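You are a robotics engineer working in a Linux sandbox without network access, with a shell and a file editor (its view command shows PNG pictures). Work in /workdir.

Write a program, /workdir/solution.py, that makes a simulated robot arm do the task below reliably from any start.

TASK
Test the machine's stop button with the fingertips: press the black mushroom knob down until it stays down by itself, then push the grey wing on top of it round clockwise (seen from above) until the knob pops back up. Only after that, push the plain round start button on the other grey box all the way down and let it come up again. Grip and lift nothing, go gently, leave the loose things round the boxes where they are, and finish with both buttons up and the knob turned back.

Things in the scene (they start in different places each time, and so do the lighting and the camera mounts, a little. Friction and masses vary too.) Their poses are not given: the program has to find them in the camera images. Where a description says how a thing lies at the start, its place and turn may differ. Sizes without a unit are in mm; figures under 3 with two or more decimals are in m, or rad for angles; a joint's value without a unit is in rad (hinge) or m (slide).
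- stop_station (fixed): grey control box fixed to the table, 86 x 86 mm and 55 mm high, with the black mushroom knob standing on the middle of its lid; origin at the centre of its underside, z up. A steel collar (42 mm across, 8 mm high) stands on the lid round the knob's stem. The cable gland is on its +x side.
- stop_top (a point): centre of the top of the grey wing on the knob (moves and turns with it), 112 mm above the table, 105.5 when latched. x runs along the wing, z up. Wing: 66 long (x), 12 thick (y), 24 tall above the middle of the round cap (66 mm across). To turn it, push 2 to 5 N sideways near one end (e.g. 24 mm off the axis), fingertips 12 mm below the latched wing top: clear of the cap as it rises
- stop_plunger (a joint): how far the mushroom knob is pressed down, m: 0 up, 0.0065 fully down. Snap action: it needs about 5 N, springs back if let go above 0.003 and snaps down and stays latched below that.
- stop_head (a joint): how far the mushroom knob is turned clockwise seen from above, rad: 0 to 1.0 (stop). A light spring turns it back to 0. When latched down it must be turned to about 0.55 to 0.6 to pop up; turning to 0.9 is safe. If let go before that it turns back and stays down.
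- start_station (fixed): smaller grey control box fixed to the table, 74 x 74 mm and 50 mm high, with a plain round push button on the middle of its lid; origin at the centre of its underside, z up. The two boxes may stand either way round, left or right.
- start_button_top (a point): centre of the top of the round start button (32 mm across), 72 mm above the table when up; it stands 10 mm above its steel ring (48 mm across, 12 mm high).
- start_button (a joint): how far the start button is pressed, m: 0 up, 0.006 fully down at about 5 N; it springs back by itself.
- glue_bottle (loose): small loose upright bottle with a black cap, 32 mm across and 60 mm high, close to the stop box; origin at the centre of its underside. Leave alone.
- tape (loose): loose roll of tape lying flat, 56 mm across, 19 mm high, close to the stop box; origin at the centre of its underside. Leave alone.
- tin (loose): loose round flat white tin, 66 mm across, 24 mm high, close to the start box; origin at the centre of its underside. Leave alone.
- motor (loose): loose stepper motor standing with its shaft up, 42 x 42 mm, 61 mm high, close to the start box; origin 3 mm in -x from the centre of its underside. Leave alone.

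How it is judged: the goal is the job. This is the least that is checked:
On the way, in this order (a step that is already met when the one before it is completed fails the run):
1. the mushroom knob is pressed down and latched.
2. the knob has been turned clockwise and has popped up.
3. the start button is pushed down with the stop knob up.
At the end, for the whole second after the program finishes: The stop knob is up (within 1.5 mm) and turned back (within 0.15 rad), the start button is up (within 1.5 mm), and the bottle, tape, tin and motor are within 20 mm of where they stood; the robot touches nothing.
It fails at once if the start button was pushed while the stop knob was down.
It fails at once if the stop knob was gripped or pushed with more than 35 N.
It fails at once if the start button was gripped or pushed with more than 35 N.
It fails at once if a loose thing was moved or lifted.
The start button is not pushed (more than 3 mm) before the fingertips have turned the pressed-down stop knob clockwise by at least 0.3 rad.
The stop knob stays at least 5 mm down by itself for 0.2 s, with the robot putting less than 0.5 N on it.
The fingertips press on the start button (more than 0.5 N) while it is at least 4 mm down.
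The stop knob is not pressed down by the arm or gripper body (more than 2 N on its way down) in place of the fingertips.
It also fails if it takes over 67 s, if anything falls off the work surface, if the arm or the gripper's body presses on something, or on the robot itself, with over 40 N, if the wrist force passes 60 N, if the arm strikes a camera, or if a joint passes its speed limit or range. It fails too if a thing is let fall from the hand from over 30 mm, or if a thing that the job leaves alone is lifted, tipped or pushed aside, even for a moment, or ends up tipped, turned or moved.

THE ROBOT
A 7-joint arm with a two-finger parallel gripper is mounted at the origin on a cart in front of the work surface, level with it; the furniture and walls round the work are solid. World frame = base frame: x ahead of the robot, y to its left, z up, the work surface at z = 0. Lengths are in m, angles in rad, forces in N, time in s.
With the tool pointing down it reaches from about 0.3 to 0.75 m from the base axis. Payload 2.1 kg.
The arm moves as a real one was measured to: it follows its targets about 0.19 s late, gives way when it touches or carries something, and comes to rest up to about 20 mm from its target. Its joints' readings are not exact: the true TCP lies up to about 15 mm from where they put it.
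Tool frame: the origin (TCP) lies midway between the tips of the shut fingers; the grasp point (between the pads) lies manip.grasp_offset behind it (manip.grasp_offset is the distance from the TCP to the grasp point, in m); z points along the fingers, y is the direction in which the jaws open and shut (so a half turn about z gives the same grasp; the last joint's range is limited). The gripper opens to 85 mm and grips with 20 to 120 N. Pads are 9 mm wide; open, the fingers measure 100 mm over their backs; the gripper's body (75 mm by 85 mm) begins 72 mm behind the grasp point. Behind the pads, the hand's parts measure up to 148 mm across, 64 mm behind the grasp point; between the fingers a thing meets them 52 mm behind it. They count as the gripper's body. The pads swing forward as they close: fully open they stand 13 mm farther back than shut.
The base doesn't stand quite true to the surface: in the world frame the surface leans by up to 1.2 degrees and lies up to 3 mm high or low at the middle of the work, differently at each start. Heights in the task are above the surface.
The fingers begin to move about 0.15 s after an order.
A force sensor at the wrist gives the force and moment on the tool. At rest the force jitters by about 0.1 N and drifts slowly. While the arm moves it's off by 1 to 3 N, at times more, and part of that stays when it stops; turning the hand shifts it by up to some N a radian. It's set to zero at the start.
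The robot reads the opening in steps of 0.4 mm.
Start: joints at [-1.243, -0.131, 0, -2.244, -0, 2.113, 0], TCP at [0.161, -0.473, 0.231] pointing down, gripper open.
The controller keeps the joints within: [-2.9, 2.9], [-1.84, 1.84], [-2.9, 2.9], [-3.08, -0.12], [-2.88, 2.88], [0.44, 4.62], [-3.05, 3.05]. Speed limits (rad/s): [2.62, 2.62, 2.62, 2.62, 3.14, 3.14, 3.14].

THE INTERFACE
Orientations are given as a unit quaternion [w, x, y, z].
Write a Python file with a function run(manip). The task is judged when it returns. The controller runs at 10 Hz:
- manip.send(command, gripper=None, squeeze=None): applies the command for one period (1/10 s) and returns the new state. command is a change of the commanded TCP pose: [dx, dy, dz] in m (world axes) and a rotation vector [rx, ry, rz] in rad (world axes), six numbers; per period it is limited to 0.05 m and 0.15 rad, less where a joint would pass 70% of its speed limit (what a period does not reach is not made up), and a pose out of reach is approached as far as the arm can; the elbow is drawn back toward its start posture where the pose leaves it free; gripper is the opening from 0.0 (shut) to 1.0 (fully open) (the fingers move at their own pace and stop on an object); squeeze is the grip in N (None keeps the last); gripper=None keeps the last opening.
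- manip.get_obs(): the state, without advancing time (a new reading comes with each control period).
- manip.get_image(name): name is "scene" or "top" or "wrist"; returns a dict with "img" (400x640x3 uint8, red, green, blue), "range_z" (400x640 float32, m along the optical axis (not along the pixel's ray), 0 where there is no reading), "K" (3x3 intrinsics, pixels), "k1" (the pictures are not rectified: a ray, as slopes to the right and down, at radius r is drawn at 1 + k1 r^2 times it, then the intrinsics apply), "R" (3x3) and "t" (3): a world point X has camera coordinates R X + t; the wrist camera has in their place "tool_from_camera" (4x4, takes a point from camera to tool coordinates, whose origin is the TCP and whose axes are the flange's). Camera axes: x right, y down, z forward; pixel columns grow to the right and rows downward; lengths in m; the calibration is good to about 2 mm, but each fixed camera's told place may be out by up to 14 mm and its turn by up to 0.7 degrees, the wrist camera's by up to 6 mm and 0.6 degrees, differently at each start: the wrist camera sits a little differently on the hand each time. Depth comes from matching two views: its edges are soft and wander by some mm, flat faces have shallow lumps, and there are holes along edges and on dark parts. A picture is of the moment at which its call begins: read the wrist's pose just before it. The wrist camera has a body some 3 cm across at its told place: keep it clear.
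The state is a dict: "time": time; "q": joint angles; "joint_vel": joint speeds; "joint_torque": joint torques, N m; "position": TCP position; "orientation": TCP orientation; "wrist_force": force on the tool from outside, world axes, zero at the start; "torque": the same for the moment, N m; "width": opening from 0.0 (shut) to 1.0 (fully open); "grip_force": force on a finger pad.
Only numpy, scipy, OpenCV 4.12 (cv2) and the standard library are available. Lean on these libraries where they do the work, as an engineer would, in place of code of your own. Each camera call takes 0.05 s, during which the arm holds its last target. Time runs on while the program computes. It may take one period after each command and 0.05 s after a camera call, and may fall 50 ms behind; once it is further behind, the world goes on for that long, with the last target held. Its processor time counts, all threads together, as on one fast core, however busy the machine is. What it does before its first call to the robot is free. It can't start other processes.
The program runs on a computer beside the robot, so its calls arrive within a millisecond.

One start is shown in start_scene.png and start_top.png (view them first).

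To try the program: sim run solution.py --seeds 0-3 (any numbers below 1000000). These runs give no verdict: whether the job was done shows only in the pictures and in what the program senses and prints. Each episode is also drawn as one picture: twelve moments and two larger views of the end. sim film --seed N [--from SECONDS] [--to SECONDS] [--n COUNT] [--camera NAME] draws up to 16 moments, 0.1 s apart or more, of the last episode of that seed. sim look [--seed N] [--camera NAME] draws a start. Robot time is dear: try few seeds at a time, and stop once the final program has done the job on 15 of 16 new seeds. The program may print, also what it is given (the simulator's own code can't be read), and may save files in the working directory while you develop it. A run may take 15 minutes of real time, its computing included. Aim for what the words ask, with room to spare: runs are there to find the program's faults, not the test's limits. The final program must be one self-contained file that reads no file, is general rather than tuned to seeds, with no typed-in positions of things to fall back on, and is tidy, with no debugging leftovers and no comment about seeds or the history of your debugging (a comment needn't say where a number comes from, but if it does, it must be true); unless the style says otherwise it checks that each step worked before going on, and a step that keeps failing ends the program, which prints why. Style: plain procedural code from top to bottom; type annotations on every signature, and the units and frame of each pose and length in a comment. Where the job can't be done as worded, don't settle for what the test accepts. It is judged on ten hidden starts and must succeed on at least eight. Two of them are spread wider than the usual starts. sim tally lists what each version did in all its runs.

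View /workdir/start_scene.png

View /workdir/start_top.png

```bash
cd /workdir; ls -la; sim --help; python3 -c "import numpy, scipy, cv2, sys; print(numpy.__version__, scipy.__version__, cv2.__version__, sys.version)"; nproc; python3 -c "import matplotlib"
```

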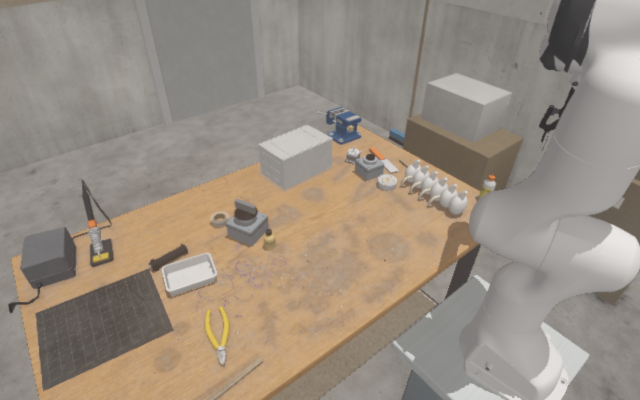

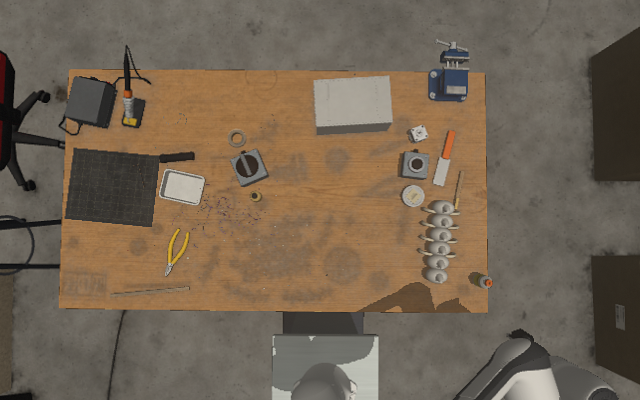

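```text
total 600
drwxr-xr-x  3 agent agent   4096 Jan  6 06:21 .
drwxr-xr-x 23 root  root    4096 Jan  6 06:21 ..
drwxr-xr-x  2 agent agent   4096 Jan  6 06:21 pics
-rw-r--r--  1 agent agent 278005 Jan  1  1970 start_scene.png
-rw-r--r--  1 agent agent 320800 Jan  1  1970 start_top.png
usage: sim [-h] {run,look,film,tally} ...

positional arguments:
  {run,look,film,tally}

options:
  -h, --help            show this help message and exit
2.3.5 1.16.1 4.12.0 3.13.15 (main, Aug  5 2026, 12:25:43) [GCC 15.3.0]
4
Traceback (most recent call last):
  File "<string>", line 1, in <module>
    import matplotlib
ModuleNotFoundError: No module named 'matplotlib'
```

```bash
cd /workdir; for c in run look film tally; do sim $c --help; done; ls pics; for s in 1 2 3 4 5 6; do sim look --seed $s --camera top; done; ls pics
```

```text
usage: sim run [-h] [--seeds SEEDS] [--film] program

positional arguments:
  program

options:
  -h, --help     show this help message and exit
  --seeds SEEDS
  --film
usage: sim look [-h] [--seed SEED] [--camera CAMERA]

options:
  -h, --help       show this help message and exit
  --seed SEED
  --camera CAMERA
usage: sim film [-h] [--seed SEED] [--from START] [--to STOP] [--n N]
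                [--camera CAMERA]

options:
  -h, --help       show this help message and exit
  --seed SEED
  --from START
  --to STOP
  --n N
  --camera CAMERA
usage: sim tally [-h] [program]

positional arguments:
  program

options:
  -h, --help  show this help message and exit
picture: /workdir/pics/look_1.png
picture: /workdir/pics/look_2.png
picture: /workdir/pics/look_3.png
picture: /workdir/pics/look_4.png
picture: /workdir/pics/look_5.png
picture: /workdir/pics/look_6.png
look_1.png
look_2.png
look_3.png
look_4.png
look_5.png
look_6.png
```

```bash
cd /workdir; for s in 7 8 9; do sim look --seed $s --camera top; done; python3 -c "
import cv2,numpy as np
im=[cv2.imread(f'pics/look_{i}.png') for i in range(1,10)]
print(im[0].shape)
im=[cv2.resize(i,(640,400)) for i in im]
cv2.imwrite('m.png',np.vstack([np.hstack(im[i:i+3]) for i in (0,3,6)]))"
```

View /workdir/m.png

```text
picture: /workdir/pics/look_7.png
picture: /workdir/pics/look_8.png
picture: /workdir/pics/look_9.png
(400, 640, 3)
```

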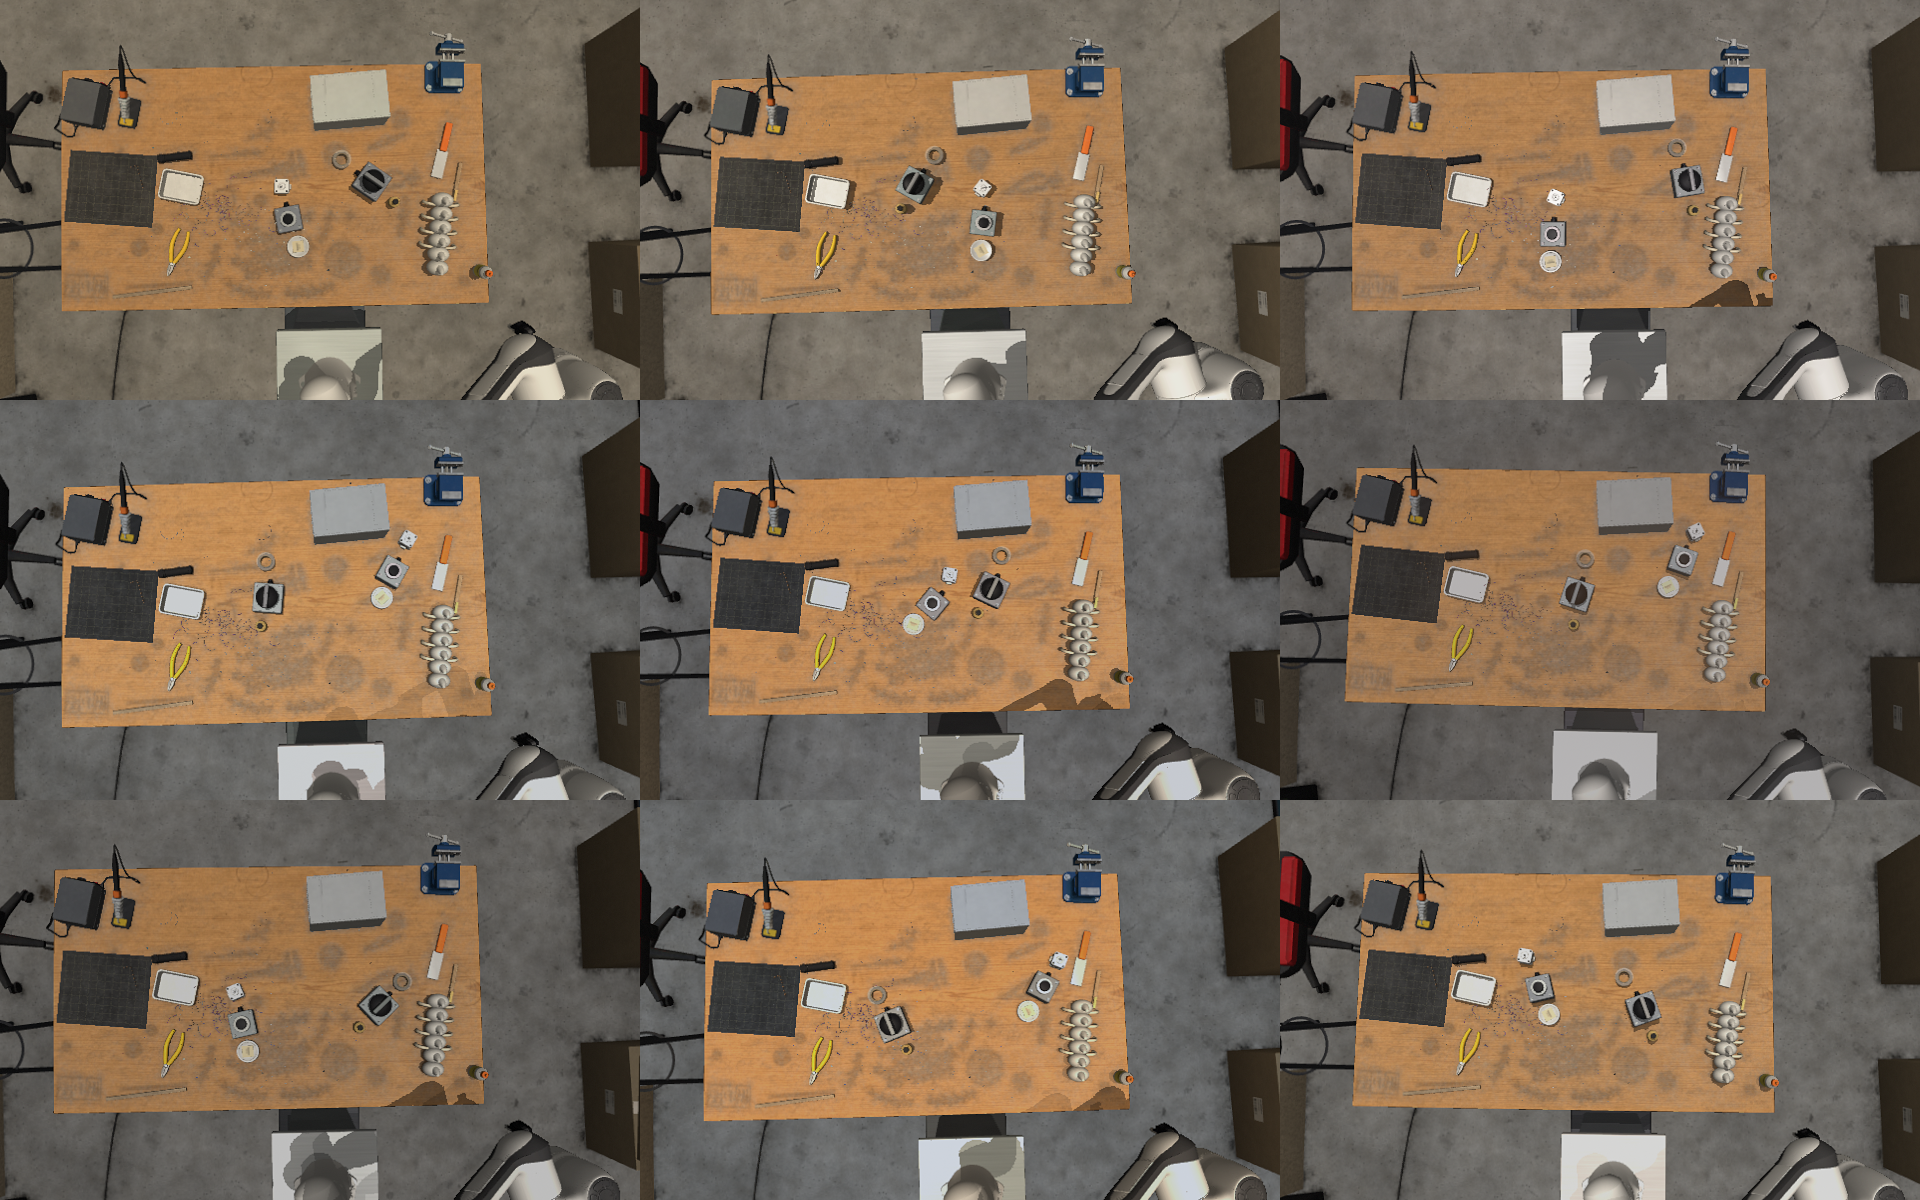

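```bash
cd /workdir; mkdir -p d; cat > dump.py <<'E'
import pickle, os, numpy as np
def run(manip):
    o=manip.get_obs()
    d={n:manip.get_image(n) for n in ("top","scene","wrist")}
    d['top2']=manip.get_image('top')
    d['obs']=o
    n=len([f for f in os.listdir('/workdir/d') if f.startswith('s')])
    pickle.dump(d,open(f'/workdir/d/s{n}.pkl','wb'))
    if n==0:
        print(o, manip.grasp_offset, dir(manip))
        for k in ("top","scene","wrist"): print({a:b for a,b in d[k].items() if a not in('img','range_z')})
E
time sim run dump.py --seeds 0; time sim run dump.py --seeds 1-3; ls d
```

```text
seed 0: ran (1.5 s)
  peaks (forces smoothed over 0.04 s; joint_speed as a share of its limit): {'wrist_N': 0.05, 'joint_speed': 0.0}
  printed:
    {'time': 0.0, 'q': array([-1.24300235e+00, -1.25393262e-01,  4.33523397e-06, -2.24327126e+00,
           -3.81069929e-08,  2.11271530e+00,  4.36391093e-06]), 'joint_vel': array([-0.00304913, -0.00118367, -0.00233969, -0.00033544,  0.00151118,
            0.00459686,  0.00061979]), 'joint_torque': array([-1.24810570e-01, -2.70816832e+01, -2.03685977e-01,  2.36171233e+01,
            6.83824102e-01,  2.52848647e+00, -2.40154818e-02]), 'position': array([ 0.16087011, -0.4730548 ,  0.22866361]), 'orientation': array([-0.00150276,  0.81300258, -0.58225436, -0.00209882]), 'wrist_force': array([0., 0., 0.]), 'torque': array([-0.00163119, -0.00105512, -0.00245358]), 'grip_force': 0.0, 'width': 1.001639344262295} 0.0187 ['MotionError', '__class__', '__delattr__', '__dict__', '__dir__', '__doc__', '__eq__', '__format__', '__ge__', '__getattribute__', '__getstate__', '__gt__', '__hash__', '__init__', '__init_subclass__', '__le__', '__lt__', '__module__', '__ne__', '__new__', '__reduce__', '__reduce_ex__', '__repr__', '__setattr__', '__sizeof__', '__str__', '__subclasshook__', '__weakref__', 'get_image', 'get_obs', 'grasp_offset', 'send']
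    {'K': array([[461.16871333,   0.        , 319.06897731],
           [  0.        , 461.16871333, 202.6042043 ],
           [  0.        ,   0.        ,   1.        ]]), 'k1': -0.023145512054519278, 'R': array([[-0.00300466, -0.99994341, -0.01020544],
           [-0.99827839,  0.00359715, -0.05854337],
           [ 0.05857677,  0.01001197, -0.9982327 ]]), 't': array([0.04843489, 0.56742908, 1.37945261])}
    {'K': array([[384.40113344,   0.        , 317.71979129],
           [  0.        , 384.40113344, 200.24723658],
           [  0.        ,   0.        ,   1.        ]]), 'k1': -0.05068162675373782, 'R': array([[-0.65554991, -0.75449173, -0.03156804],
           [-0.4539249 ,  0.42711749, -0.78199926],
           [ 0.60349523, -0.49831003, -0.62247941]]), 't': array([0.35270782, 0.30353638, 0.8100997 ])}
    {'K': array([[404.14713738,   0.        , 318.13231236],
           [  0.        , 404.14713738, 197.78310804],
           [  0.        ,   0.        ,   1.        ]]), 'k1': -0.10417877889315709, 'tool_from_camera': array([[-7.13448590e-04,  9.64787888e-01,  2.63028177e-01,
            -7.36762662e-02],
           [-9.99999744e-01, -7.04203931e-04, -1.29419531e-04,
            -6.03363029e-03],
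           [ 6.03630802e-05, -2.63028202e-01,  9.64788143e-01,
            -1.71890985e-01],
           [ 0.00000000e+00,  0.00000000e+00,  0.00000000e+00,
             1.00000000e+00]])}
1 run
seed 1: ran (1.5 s)
  peaks (forces smoothed over 0.04 s; joint_speed as a share of its limit): {'wrist_N': 0.04, 'joint_speed': 0.0}
seed 2: ran (1.5 s)
  peaks (forces smoothed over 0.04 s; joint_speed as a share of its limit): {'wrist_N': 0.07, 'joint_speed': 0.0}
seed 3: ran (1.5 s)
  peaks (forces smoothed over 0.04 s; joint_speed as a share of its limit): {'wrist_N': 0.09, 'joint_speed': 0.0}
3 run
s0.pkl
s1.pkl
s2.pkl
s3.pkl

real	0m12.649s
user	0m0.055s
sys	0m0.029s

real	0m12.215s
user	0m0.060s
sys	0m0.020s
```

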